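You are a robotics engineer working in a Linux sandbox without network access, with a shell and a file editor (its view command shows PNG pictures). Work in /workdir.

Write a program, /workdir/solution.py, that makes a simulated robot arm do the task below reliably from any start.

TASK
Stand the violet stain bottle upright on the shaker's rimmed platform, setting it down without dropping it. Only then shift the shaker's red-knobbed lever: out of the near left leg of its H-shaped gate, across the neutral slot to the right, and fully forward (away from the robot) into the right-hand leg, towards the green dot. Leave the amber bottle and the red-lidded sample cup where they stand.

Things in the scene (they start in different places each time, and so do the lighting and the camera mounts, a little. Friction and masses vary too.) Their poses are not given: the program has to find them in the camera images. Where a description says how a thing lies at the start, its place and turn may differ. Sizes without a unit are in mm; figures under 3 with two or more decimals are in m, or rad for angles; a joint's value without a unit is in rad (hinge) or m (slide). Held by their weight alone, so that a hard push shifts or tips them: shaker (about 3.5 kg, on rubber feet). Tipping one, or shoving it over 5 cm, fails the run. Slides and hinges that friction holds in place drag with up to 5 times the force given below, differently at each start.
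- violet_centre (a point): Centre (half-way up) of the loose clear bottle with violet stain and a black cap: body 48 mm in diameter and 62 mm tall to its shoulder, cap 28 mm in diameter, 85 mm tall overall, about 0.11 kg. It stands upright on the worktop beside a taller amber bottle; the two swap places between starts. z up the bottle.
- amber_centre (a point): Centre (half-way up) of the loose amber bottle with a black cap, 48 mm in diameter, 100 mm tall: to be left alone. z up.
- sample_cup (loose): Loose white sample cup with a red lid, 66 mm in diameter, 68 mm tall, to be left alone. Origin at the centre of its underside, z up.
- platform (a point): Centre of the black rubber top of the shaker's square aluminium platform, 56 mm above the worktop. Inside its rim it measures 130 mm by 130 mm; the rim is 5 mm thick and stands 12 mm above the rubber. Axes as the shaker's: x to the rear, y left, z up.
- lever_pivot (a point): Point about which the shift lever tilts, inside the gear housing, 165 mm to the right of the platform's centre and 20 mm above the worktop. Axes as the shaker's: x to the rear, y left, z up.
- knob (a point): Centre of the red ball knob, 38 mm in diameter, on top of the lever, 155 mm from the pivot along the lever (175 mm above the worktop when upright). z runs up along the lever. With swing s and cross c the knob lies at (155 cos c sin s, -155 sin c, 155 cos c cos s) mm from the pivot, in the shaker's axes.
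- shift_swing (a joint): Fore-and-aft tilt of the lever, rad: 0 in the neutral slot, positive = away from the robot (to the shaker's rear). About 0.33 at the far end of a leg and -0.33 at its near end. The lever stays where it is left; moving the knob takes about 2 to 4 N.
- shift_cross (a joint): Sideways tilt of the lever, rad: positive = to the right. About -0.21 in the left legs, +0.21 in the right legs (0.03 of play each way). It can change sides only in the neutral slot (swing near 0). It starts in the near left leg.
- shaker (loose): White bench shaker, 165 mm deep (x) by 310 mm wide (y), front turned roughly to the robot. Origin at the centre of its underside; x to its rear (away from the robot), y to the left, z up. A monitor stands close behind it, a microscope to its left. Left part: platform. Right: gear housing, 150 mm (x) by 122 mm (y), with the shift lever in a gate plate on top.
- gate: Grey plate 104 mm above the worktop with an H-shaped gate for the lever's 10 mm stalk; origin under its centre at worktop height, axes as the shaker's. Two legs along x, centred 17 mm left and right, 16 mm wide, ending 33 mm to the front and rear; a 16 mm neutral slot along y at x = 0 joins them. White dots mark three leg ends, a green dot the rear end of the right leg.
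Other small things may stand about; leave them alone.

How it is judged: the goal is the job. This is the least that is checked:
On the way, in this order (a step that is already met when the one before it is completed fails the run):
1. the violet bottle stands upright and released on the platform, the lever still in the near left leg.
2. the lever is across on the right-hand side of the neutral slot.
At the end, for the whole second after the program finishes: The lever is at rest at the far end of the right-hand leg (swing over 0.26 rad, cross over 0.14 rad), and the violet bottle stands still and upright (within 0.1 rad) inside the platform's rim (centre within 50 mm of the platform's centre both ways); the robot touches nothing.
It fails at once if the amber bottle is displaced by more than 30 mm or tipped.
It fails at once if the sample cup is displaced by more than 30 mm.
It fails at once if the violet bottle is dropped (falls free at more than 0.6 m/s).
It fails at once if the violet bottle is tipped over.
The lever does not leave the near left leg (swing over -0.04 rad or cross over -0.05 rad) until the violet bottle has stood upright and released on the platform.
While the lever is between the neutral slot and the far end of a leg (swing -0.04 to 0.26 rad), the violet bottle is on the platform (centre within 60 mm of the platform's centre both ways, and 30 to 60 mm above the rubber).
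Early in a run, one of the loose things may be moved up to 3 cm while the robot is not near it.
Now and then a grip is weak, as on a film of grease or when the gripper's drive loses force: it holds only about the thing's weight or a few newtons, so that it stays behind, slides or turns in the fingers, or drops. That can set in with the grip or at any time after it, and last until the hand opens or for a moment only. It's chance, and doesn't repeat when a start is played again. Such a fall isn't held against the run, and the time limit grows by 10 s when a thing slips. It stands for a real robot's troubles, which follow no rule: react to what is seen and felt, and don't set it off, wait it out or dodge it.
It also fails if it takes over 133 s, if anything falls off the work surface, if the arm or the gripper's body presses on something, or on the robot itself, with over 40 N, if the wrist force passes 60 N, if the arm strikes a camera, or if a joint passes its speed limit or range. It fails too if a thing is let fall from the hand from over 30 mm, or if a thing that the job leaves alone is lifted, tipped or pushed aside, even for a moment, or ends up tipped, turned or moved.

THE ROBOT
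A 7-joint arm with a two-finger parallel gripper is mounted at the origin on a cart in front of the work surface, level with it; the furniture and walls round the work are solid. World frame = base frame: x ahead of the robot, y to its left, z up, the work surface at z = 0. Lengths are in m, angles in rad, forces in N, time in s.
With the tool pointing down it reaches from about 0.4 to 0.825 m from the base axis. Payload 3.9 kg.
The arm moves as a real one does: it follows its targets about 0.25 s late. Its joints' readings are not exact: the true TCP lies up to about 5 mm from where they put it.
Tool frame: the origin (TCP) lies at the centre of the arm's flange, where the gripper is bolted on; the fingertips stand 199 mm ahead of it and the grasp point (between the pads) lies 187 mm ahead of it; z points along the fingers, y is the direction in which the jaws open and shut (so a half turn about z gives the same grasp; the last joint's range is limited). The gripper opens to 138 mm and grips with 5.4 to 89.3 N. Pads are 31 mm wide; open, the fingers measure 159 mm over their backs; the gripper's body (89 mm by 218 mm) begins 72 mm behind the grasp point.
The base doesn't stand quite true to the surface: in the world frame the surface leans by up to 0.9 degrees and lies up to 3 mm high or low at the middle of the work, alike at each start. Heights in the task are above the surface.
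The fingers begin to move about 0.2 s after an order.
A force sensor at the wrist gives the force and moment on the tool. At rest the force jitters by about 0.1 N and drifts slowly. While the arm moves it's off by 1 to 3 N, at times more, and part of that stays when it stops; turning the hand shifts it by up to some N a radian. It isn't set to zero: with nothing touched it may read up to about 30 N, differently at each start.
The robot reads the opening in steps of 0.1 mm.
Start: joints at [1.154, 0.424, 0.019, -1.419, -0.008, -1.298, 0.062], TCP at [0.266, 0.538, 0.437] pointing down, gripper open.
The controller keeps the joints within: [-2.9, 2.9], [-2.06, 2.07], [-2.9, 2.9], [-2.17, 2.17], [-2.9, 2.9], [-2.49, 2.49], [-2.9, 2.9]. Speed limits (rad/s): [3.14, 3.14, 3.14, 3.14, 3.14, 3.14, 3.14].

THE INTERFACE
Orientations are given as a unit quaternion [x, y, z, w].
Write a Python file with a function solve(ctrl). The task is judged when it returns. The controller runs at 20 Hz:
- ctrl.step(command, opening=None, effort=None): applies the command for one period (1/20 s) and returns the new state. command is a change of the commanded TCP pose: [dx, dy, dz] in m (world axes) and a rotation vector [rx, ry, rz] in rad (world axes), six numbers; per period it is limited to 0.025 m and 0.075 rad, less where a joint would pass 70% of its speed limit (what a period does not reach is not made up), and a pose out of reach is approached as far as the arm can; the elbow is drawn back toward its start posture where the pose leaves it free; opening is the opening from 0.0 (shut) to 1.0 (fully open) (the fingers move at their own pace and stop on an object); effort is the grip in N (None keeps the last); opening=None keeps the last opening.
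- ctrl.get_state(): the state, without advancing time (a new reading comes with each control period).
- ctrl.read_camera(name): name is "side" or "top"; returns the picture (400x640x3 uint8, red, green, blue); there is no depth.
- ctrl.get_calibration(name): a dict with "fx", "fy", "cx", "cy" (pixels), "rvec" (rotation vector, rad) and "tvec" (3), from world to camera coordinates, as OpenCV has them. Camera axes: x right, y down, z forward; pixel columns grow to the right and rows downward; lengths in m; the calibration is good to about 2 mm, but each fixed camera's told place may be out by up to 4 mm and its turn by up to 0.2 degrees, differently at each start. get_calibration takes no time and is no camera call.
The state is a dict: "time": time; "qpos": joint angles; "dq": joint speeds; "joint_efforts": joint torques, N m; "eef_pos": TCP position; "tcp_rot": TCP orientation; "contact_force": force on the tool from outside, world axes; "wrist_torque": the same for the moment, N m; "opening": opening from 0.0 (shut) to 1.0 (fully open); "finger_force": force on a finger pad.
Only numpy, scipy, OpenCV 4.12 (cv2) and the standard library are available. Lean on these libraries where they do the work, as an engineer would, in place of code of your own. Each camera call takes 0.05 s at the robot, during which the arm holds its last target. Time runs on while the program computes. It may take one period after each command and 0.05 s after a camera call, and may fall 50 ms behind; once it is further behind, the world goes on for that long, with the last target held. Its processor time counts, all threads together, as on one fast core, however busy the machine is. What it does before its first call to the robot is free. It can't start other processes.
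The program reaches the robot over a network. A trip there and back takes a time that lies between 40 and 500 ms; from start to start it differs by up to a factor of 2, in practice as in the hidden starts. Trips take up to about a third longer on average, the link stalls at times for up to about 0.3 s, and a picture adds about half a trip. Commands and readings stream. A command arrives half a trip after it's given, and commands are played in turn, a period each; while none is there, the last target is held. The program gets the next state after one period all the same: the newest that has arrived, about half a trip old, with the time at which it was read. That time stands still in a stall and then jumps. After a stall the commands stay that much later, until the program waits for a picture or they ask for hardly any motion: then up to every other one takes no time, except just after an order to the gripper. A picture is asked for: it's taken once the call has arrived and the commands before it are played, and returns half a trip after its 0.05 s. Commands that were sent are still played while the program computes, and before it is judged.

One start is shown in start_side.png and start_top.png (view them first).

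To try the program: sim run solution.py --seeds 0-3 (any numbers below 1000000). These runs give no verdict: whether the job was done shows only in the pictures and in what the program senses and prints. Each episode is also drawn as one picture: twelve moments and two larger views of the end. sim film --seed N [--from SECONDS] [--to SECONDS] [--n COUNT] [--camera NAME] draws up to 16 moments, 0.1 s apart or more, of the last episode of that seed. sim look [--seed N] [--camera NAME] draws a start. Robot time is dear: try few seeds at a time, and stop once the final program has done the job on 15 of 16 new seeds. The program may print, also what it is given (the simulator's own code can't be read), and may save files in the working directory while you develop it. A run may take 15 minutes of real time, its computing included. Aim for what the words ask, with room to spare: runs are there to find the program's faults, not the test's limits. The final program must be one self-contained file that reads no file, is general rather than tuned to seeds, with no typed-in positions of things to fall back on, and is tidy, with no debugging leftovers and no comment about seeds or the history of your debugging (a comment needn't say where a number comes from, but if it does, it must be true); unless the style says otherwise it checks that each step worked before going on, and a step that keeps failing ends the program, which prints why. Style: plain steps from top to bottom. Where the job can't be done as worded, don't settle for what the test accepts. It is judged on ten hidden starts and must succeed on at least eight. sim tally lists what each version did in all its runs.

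View /workdir/start_side.png

View /workdir/start_top.png

```bash
cd /workdir; ls -la; sim --help; sim run --help; sim look --help; sim film --help; nproc; python3 -V
```

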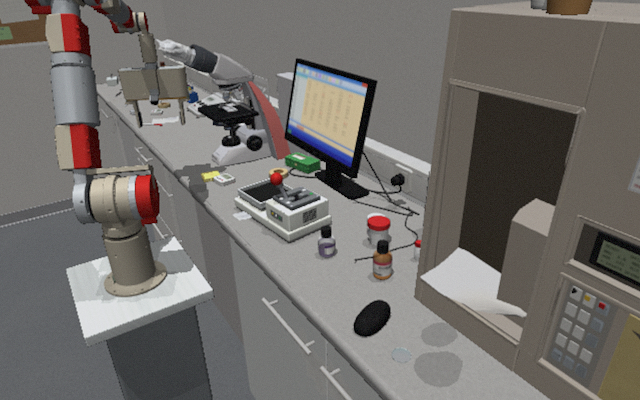

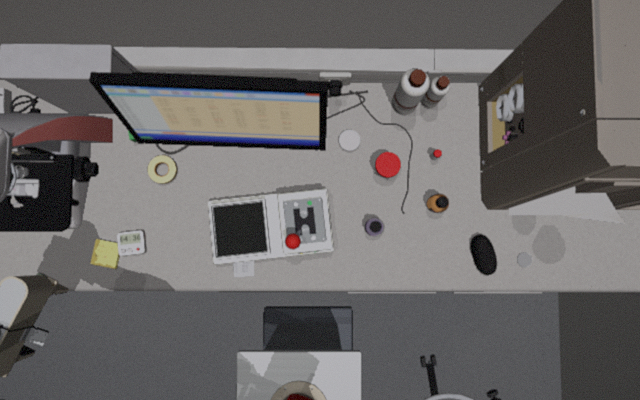

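```text
total 856
drwxr-xr-x  3 agent agent   4096 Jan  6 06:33 .
drwxr-xr-x 23 root  root    4096 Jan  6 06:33 ..
drwxr-xr-x  2 agent agent   4096 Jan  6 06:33 pics
-rw-r--r--  1 agent agent 437588 Jan  1  1970 start_side.png
-rw-r--r--  1 agent agent 424043 Jan  1  1970 start_top.png
usage: sim [-h] {run,look,film,tally} ...

positional arguments:
  {run,look,film,tally}

options:
  -h, --help            show this help message and exit
usage: sim run [-h] [--seeds SEEDS] [--film] program

positional arguments:
  program

options:
  -h, --help     show this help message and exit
  --seeds SEEDS
  --film
usage: sim look [-h] [--seed SEED] [--camera CAMERA]

options:
  -h, --help       show this help message and exit
  --seed SEED
  --camera CAMERA
usage: sim film [-h] [--seed SEED] [--from START] [--to STOP] [--n N]
                [--camera CAMERA]

options:
  -h, --help       show this help message and exit
  --seed SEED
  --from START
  --to STOP
  --n N
  --camera CAMERA
4
Python 3.13.15
```

```bash
cd /workdir; mkdir -p data; cat > grab.py <<'E'
import numpy as np, pickle, time, os
def solve(ctrl):
    s=ctrl.get_state(); print(s)
    d={'state':s}
    for n in ('top','side'):
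        d[n]=[ctrl.read_camera(n) for _ in range(3)]
        d[n+'_cal']=ctrl.get_calibration(n); print(d[n+'_cal'])
    print(ctrl.step([0]*6)['time'])
    k=len(os.listdir('/workdir/data'))
    pickle.dump(d,open('/workdir/data/g_%d_%d.pkl'%(k,int(d['top'][0].sum())),'wb'))
E
time sim run grab.py --seeds 0-1; ls data pics; sim look --seed 2; sim tally
```

```text
seed 0: ran (5.03 s)
  peaks (forces smoothed over 0.04 s; joint_speed as a share of its limit): {'wrist_N': 0.62, 'joint_speed': 0.01}
  printed:
    {'time': 0.0, 'qpos': array([ 1.15464862,  0.43383659,  0.0260266 , -1.42045165, -0.00511586,
           -1.29462628,  0.06497944]), 'dq': array([-0.00342882, -0.01130482, -0.00354218,  0.00977781, -0.00224145,
            0.01981695,  0.00221205]), 'joint_efforts': array([ -0.08689843, -28.39717963,  -1.66202193,  20.17732772,
            -1.00885991,  -0.07391916,   0.06052376]), 'eef_pos': array([0.26303956, 0.54201733, 0.43075823]), 'tcp_rot': array([ 8.48640512e-01,  5.28949250e-01, -4.67396644e-03, -3.55840861e-04]), 'contact_force': array([  7.15203386,  13.69398292, -22.93408908]), 'wrist_torque': array([ 0.31955895, -0.41426364, -0.15010407]), 'finger_force': 0.0, 'opening': 1.0000436109899693}
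    {'fx': 549.2888633020774, 'fy': 549.2888633020774, 'cx': 330.4869352068303, 'cy': 196.6003646783516, 'rvec': array([ 2.19477198, -2.18597342,  0.05980904]), 'tvec': array([-0.06073978,  0.53522264,  1.40751396])}
    {'fx': 456.59396403093893, 'fy': 456.59396403093893, 'cx': 319.1123522100544, 'cy': 200.9387644707852, 'rvec': array([ 1.94248248, -0.60542673,  0.35116038]), 'tvec': array([-0.47225876,  0.21500591,  1.17819236])}
    3.3917
seed 1: ran (5.99 s)
  peaks (forces smoothed over 0.04 s; joint_speed as a share of its limit): {'wrist_N': 0.62, 'joint_speed': 0.01}
  printed:
    {'time': 0.0, 'qpos': array([ 1.15465596,  0.43384332,  0.02601636, -1.42045896, -0.00511378,
           -1.29460686,  0.06496492]), 'dq': array([-0.00304277, -0.01032438,  0.00149468,  0.0120617 , -0.00191006,
            0.01781302,  0.0029684 ]), 'joint_efforts': array([ -0.07942947, -28.34160351,  -1.63530445,  20.2434849 ,
            -0.95935339,  -0.05257403,   0.05965359]), 'eef_pos': array([0.26304017, 0.54201876, 0.43075161]), 'tcp_rot': array([ 8.48637361e-01,  5.28954330e-01, -4.67119915e-03, -3.56551634e-04]), 'contact_force': array([  2.02483202, -13.09211007,  -5.9148697 ]), 'wrist_torque': array([-0.13634856,  0.04645553, -0.17041725]), 'finger_force': 0.0, 'opening': 1.0000436109899693}
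    {'fx': 549.2888633020774, 'fy': 549.2888633020774, 'cx': 330.4869352068303, 'cy': 196.6003646783516, 'rvec': array([ 2.18453931, -2.22722406,  0.03952668]), 'tvec': array([-0.06944064,  0.50400849,  1.41688497])}
    {'fx': 456.59396403093893, 'fy': 456.59396403093893, 'cx': 319.1123522100544, 'cy': 200.9387644707852, 'rvec': array([ 1.98056517, -0.59682709,  0.34704114]), 'tvec': array([-0.480321  ,  0.19493313,  1.18561313])}
    4.2333
seed 0 drawn, picture: /workdir/pics/film_2_0.png
seed 1 drawn, picture: /workdir/pics/film_2_1.png
2 run
data:
g_0_87733660.pkl
g_1_83949543.pkl

pics:
film_2_0.png
film_2_1.png
picture: /workdir/pics/look_1.png
version 1, grab.py: 2 runs, on seeds 0-1; peak wrist force 1 N, highest fall 0 mm, largest shift of a thing to be left alone 0 mm
The program as it stands hasn't run.

real	0m13.151s
user	0m0.025s
sys	0m0.008s
```

```bash
cd /workdir; python3 -c "
import cv2,pickle,glob,numpy as np
print(cv2.imread('pics/look_1.png').shape)
for i,f in enumerate(sorted(glob.glob('data/g_*'))):
    d=pickle.load(open(f,'rb'))
    t=d['top'][0][120:310,170:490]; s=d['side'][0][140:310,190:450]
    cv2.imwrite('pics/t%d.png'%i,cv2.resize(t[...,::-1],None,fx=5,fy=5,interpolation=cv2.INTER_CUBIC))
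    cv2.imwrite('pics/s%d.png'%i,cv2.resize(s[...,::-1],None,fx=6,fy=6,interpolation=cv2.INTER_CUBIC))
    print(np.std(d['top'][0].astype(float)-d['top'][1])/1.414)
    for n in ('top','side'):
        c=d[n+'_cal'];R=cv2.Rodrigues(c['rvec'])[0];print(-R.T@c['tvec'])
"
```

View /workdir/pics/look_1.png

View /workdir/pics/t0.png

View /workdir/pics/s0.png

View /workdir/pics/t1.png

View /workdir/pics/s1.png

```text
(400, 640, 3)
2.634557367859431
[ 0.4530514  -0.0635337   1.43595126]
[-0.13457337 -1.07742059  0.69169936]
2.7803065571591974
[ 0.45530211 -0.07496497  1.43300029]
[-0.11705415 -1.07233342  0.71469227]
```

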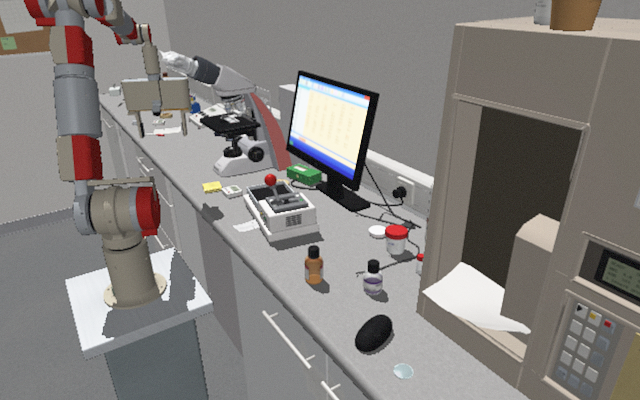

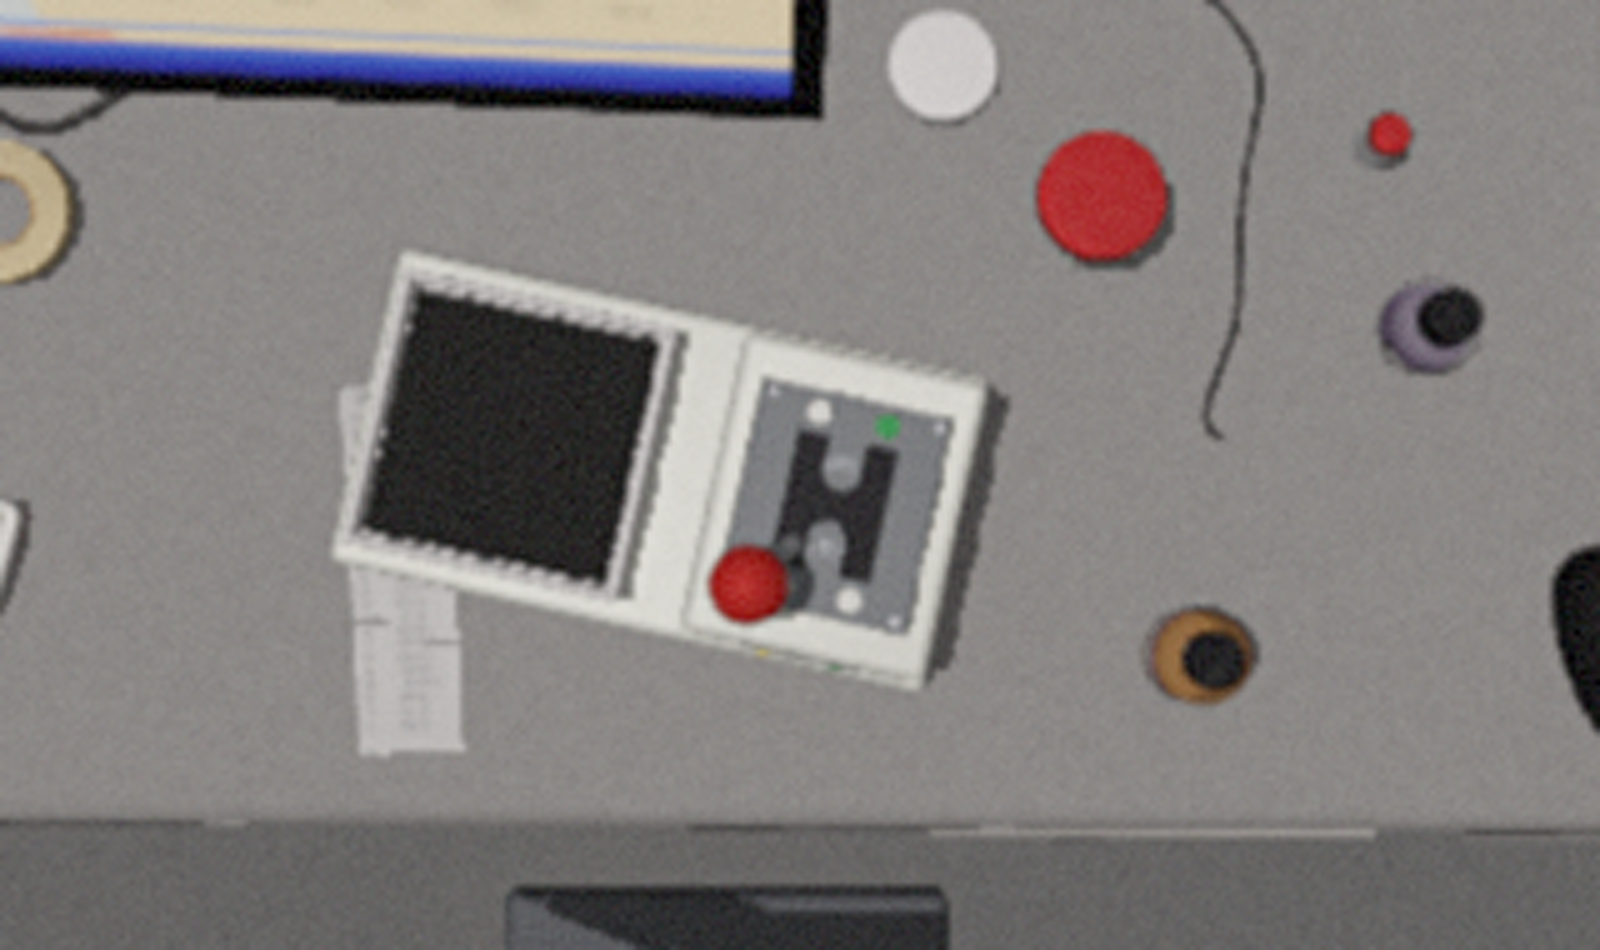

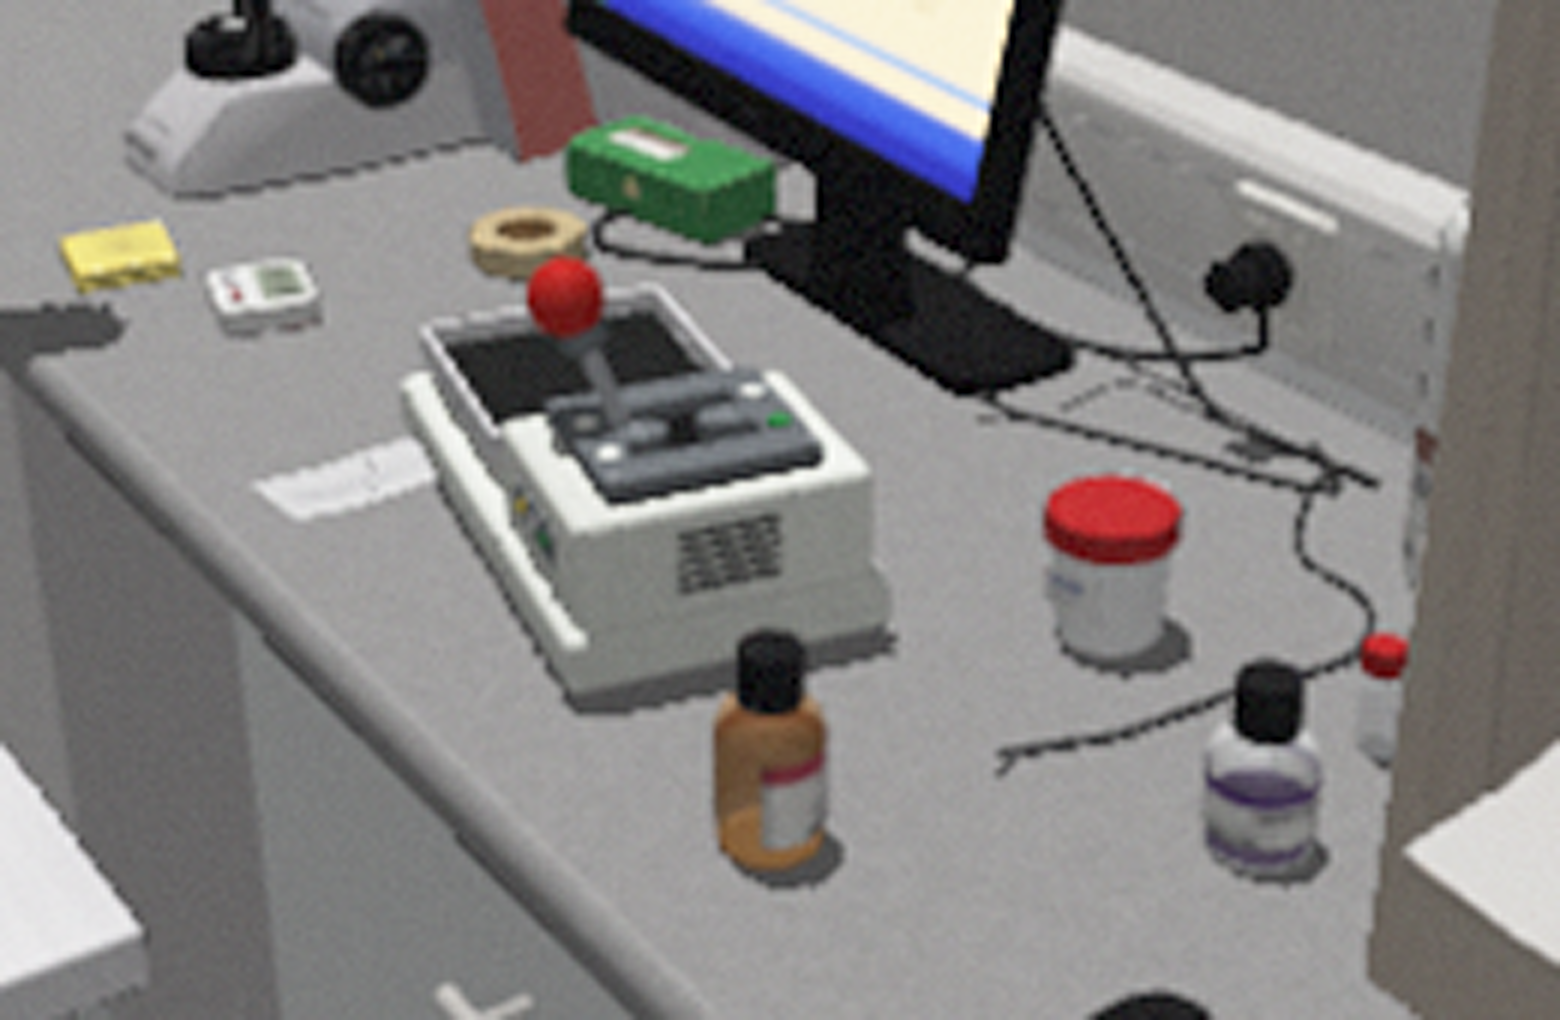

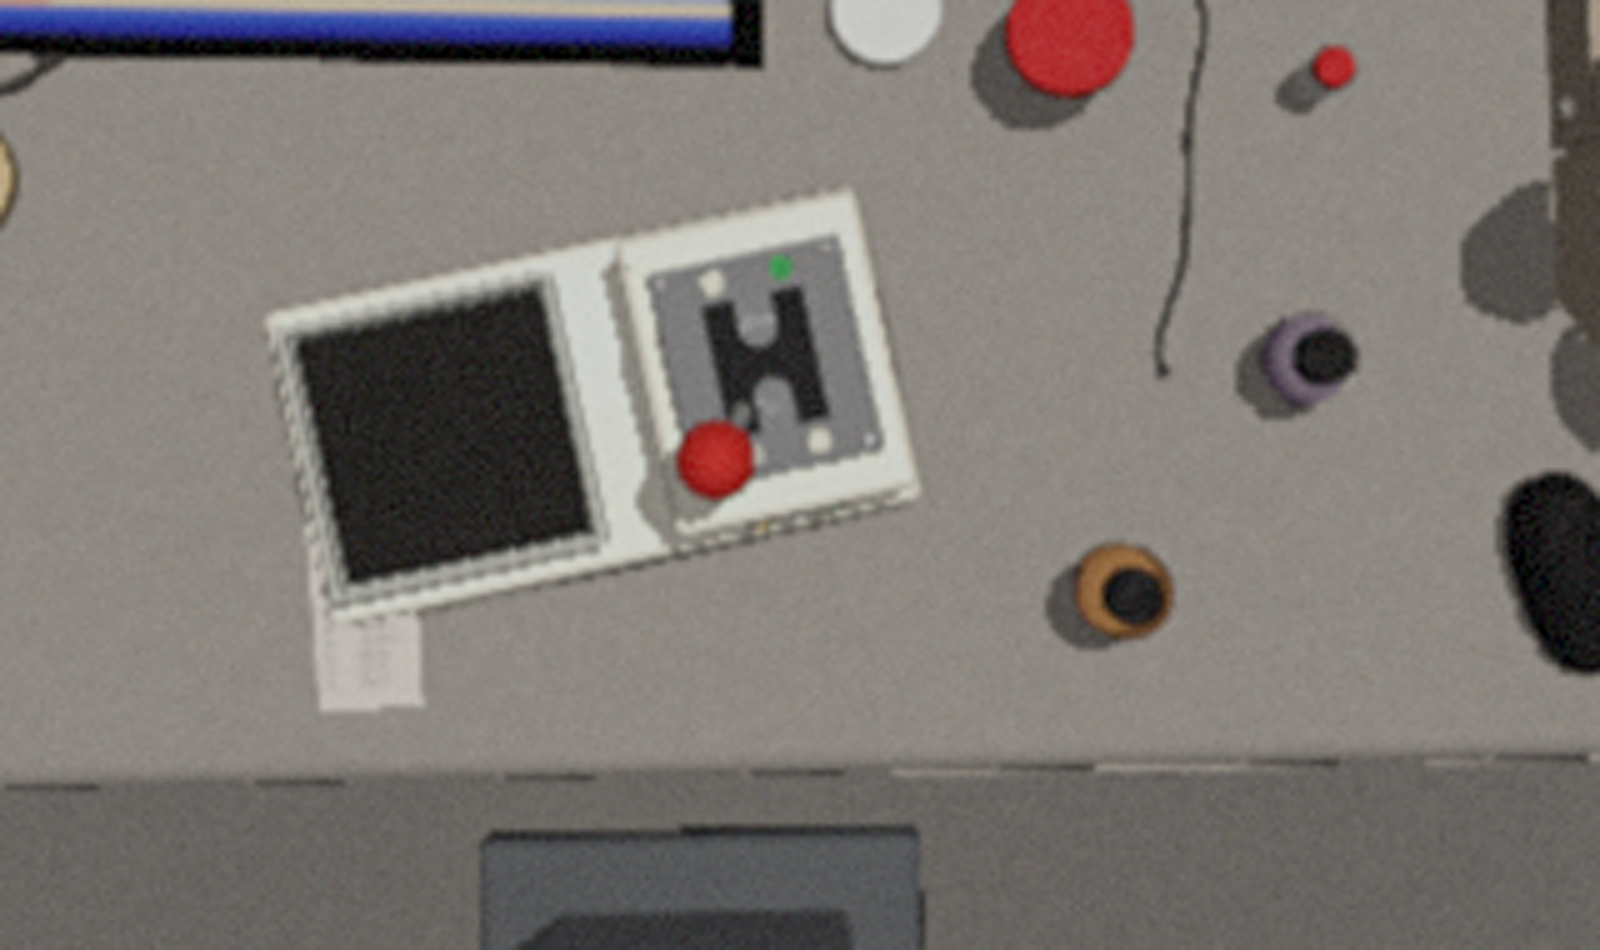

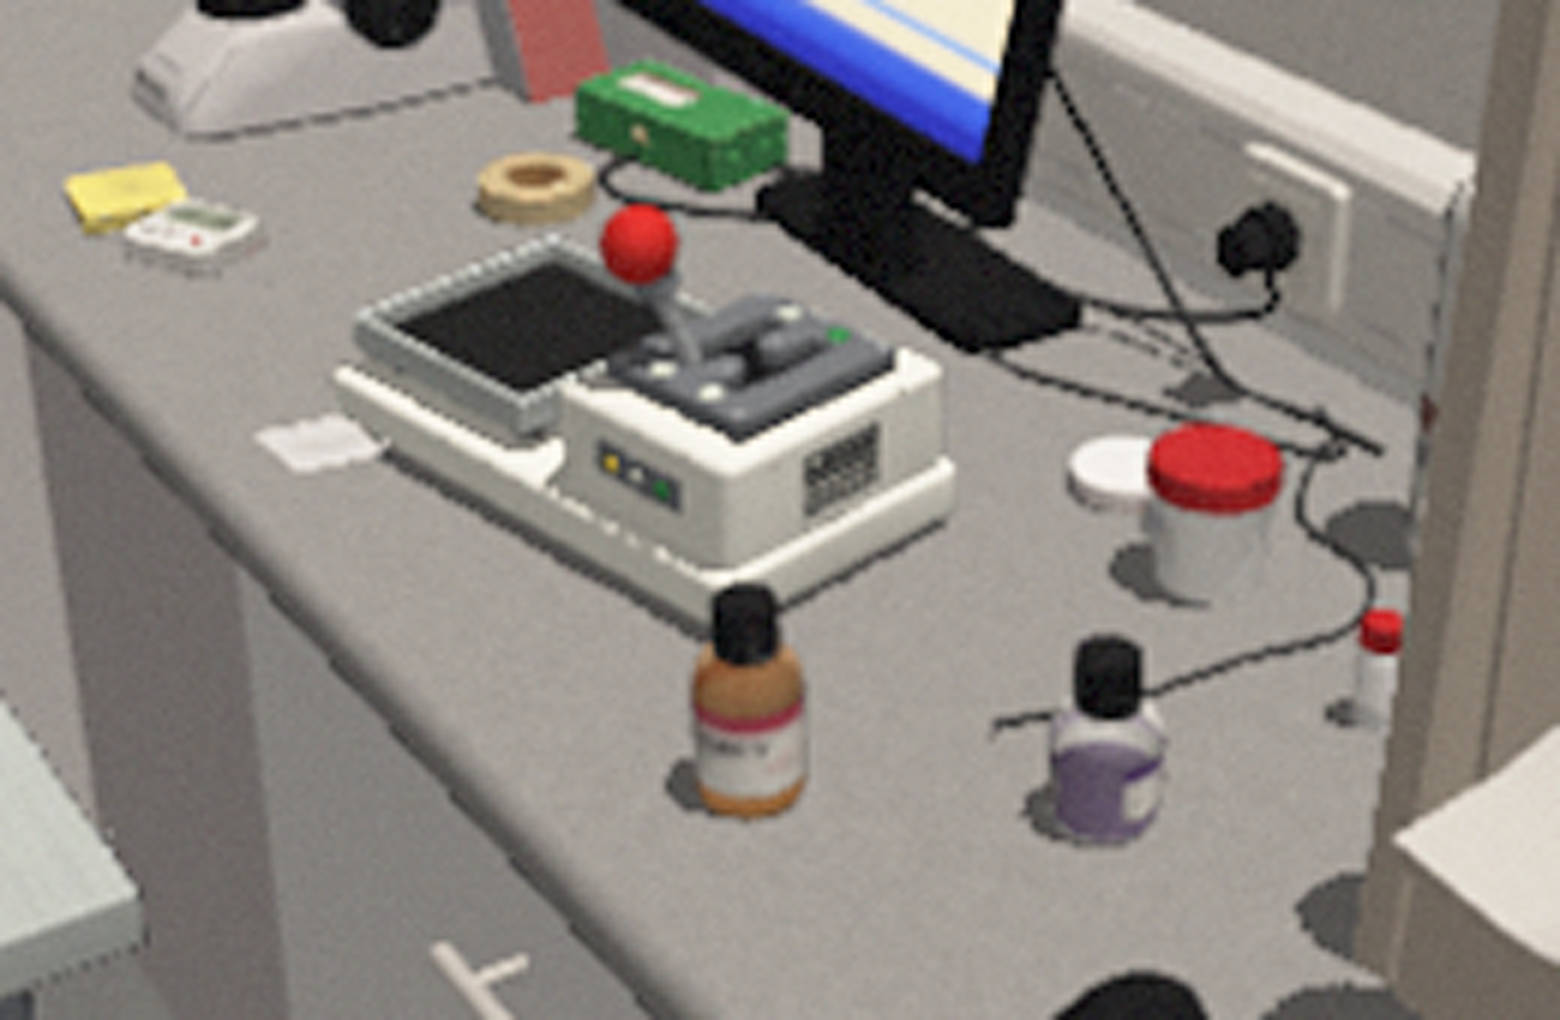

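```bash
cd /workdir; mkdir -p looks; for s in $(seq 0 23); do for c in top side; do p=$(sim look --seed $s --camera $c | awk '{print $2}'); mv $p looks/${c}_$s.png; done; done; python3 -c "
import cv2,numpy as np
T=[cv2.imread('looks/top_%d.png'%i)[60:310,130:530] for i in range(24)]
cv2.imwrite('pics/m.png',np.vstack([np.hstack(T[i:i+4]) for i in range(0,24,4)]))
T=[cv2.imread('looks/side_%d.png'%i)[100:350,130:530] for i in range(24)]
cv2.imwrite('pics/m2.png',np.vstack([np.hstack(T[i:i+4]) for i in range(0,24,4)]))
"; sim tally
```

View /workdir/pics/m.png

View /workdir/pics/m2.png

```text
version 1, grab.py: 2 runs, on seeds 0-1; peak wrist force 1 N, highest fall 0 mm, largest shift of a thing to be left alone 0 mm
The program as it stands hasn't run.
```

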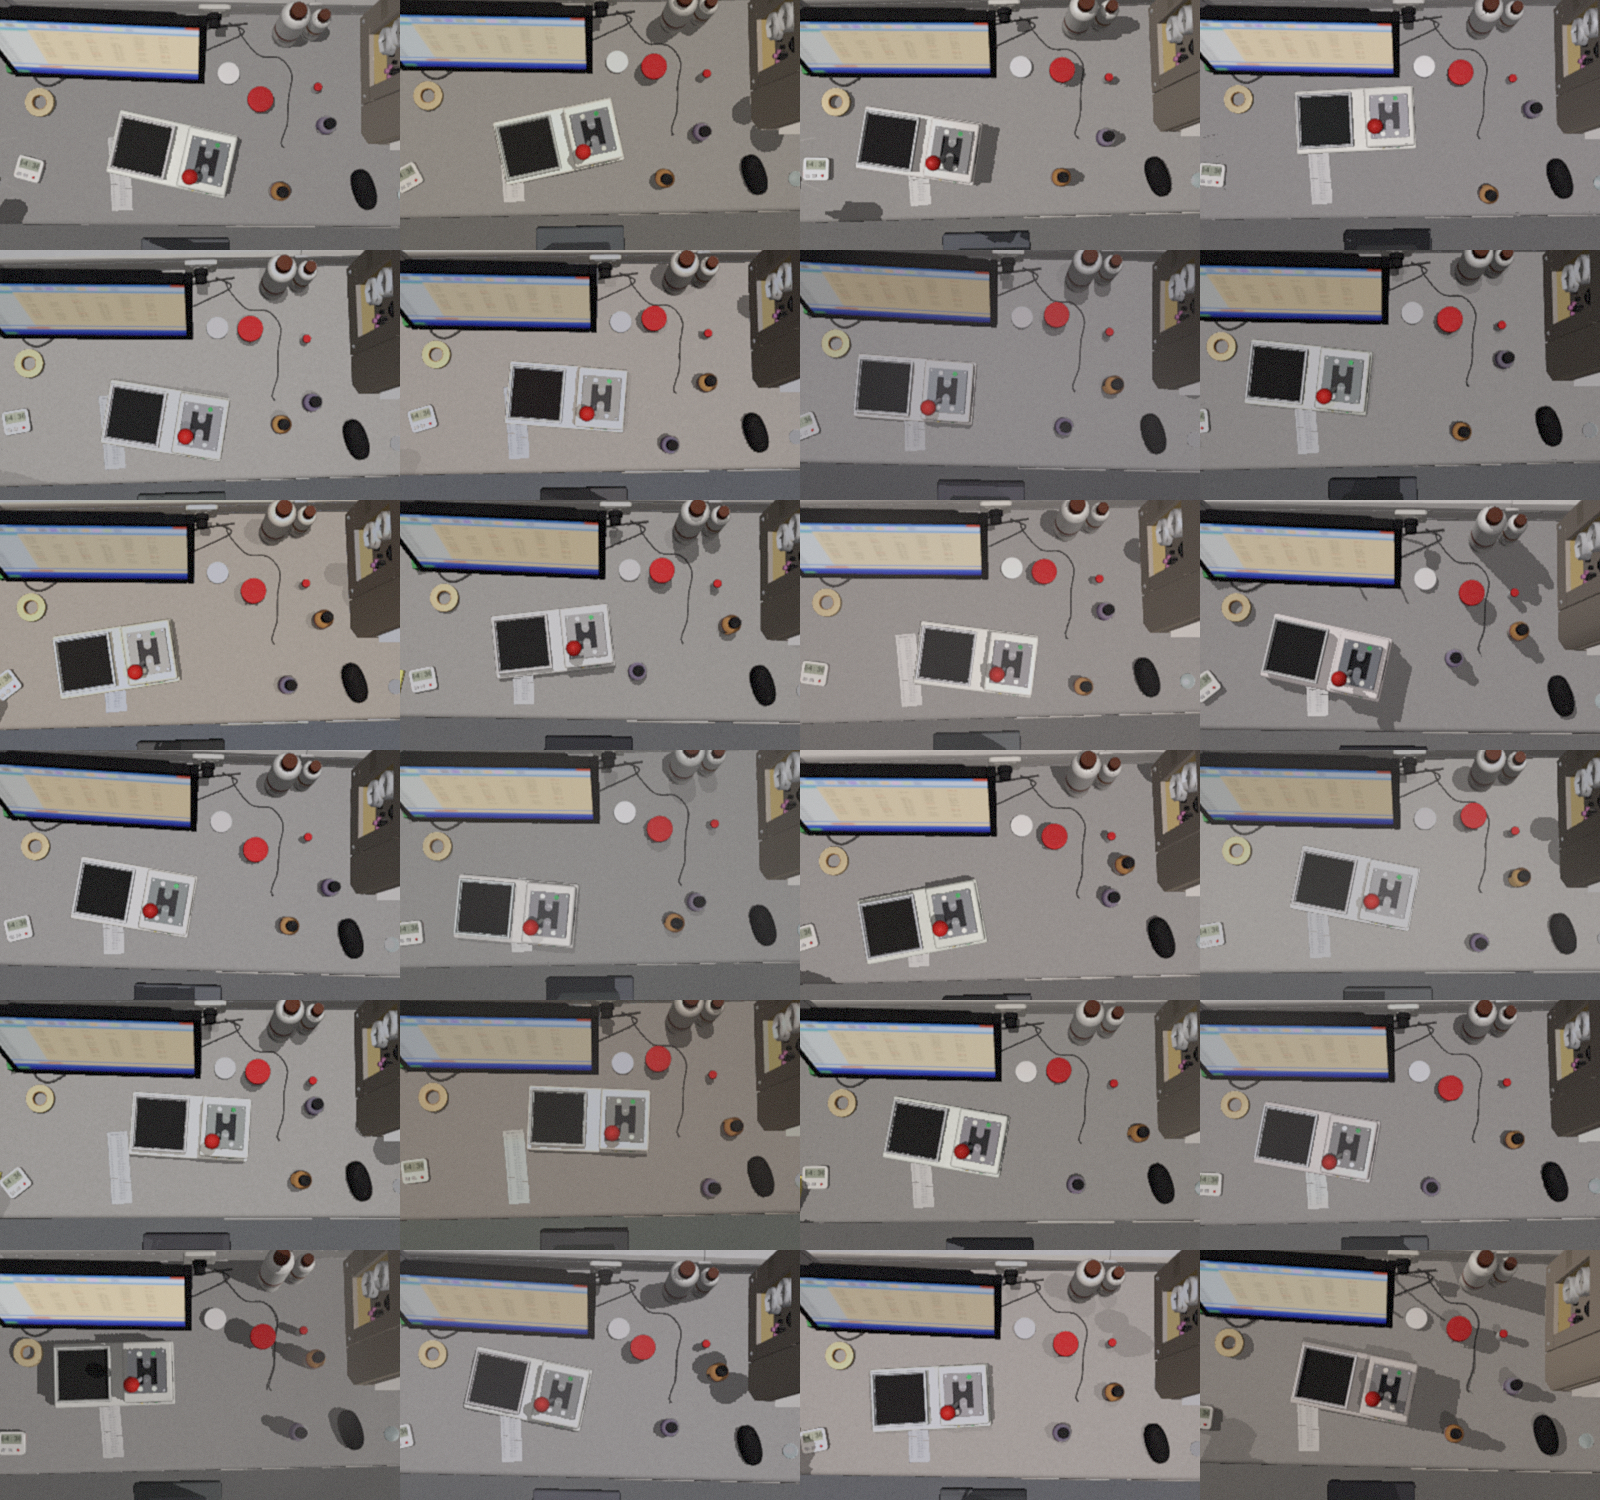

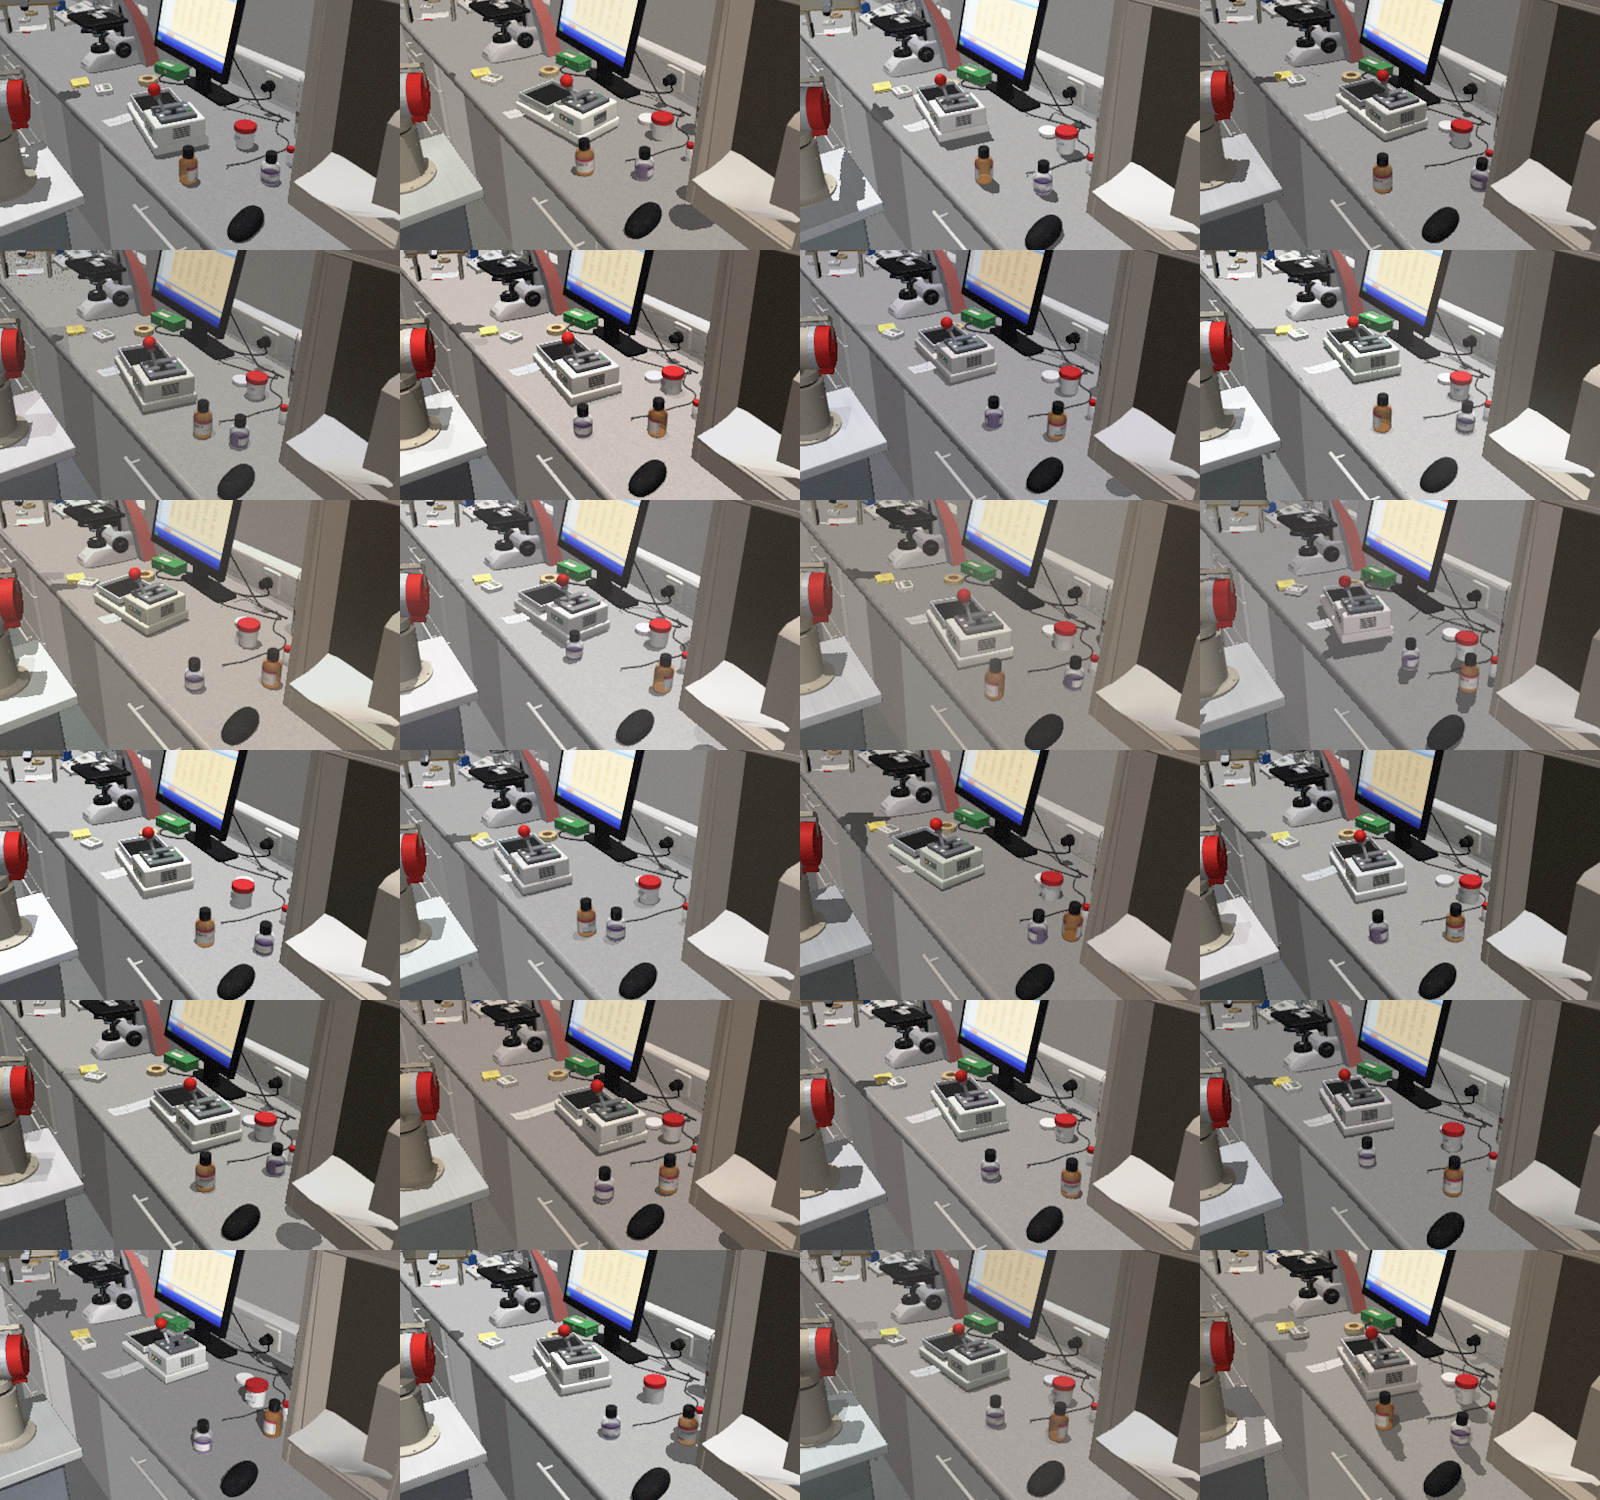

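```bash
cd /workdir; cat > cal.py <<'E'
import pickle,os
def solve(ctrl):
    d={n:ctrl.get_calibration(n) for n in ('top','side')}
    print('CAL',{n:{k:(v.tolist() if hasattr(v,'tolist') else v) for k,v in c.items()} for n,c in d.items()})
E
for s in 3 6 9 10 13 14 16 17 20 23; do sim run cal.py --seeds $s | grep CAL | sed 's/ *CAL //' > looks/cal_$s.txt; done; cat looks/cal_3.txt
python3 -c "
import cv2,pickle,glob,numpy as np
for i,f in enumerate(sorted(glob.glob('data/g_*'))):
    d=pickle.load(open(f,'rb'))
    open('looks/cal_%d.txt'%i,'w').write(str({n:{k:(v.tolist() if hasattr(v,'tolist') else v) for k,v in d[n+'_cal'].items()} for n in ('top','side')}))
for n in ('top','side'):
    cv2.imwrite('pics/%s.png'%n,cv2.resize(cv2.imread('looks/%s_0.png'%n),None,fx=3,fy=3,interpolation=cv2.INTER_CUBIC))
"
```

View /workdir/pics/top.png

View /workdir/pics/side.png

```text
{'top': {'fx': 549.2888633020774, 'fy': 549.2888633020774, 'cx': 330.4869352068303, 'cy': 196.6003646783516, 'rvec': [2.1823018069836326, -2.210373574213643, 0.0354593222529229], 'tvec': [-0.06330304279574808, 0.5155778636423465, 1.4356423090015185]}, 'side': {'fx': 456.59396403093893, 'fy': 456.59396403093893, 'cx': 319.1123522100544, 'cy': 200.9387644707852, 'rvec': [1.9719396731896752, -0.5551173788480931, 0.379331730543841], 'tvec': [-0.48176315945600623, 0.18767361344136807, 1.191422259590971]}}
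```

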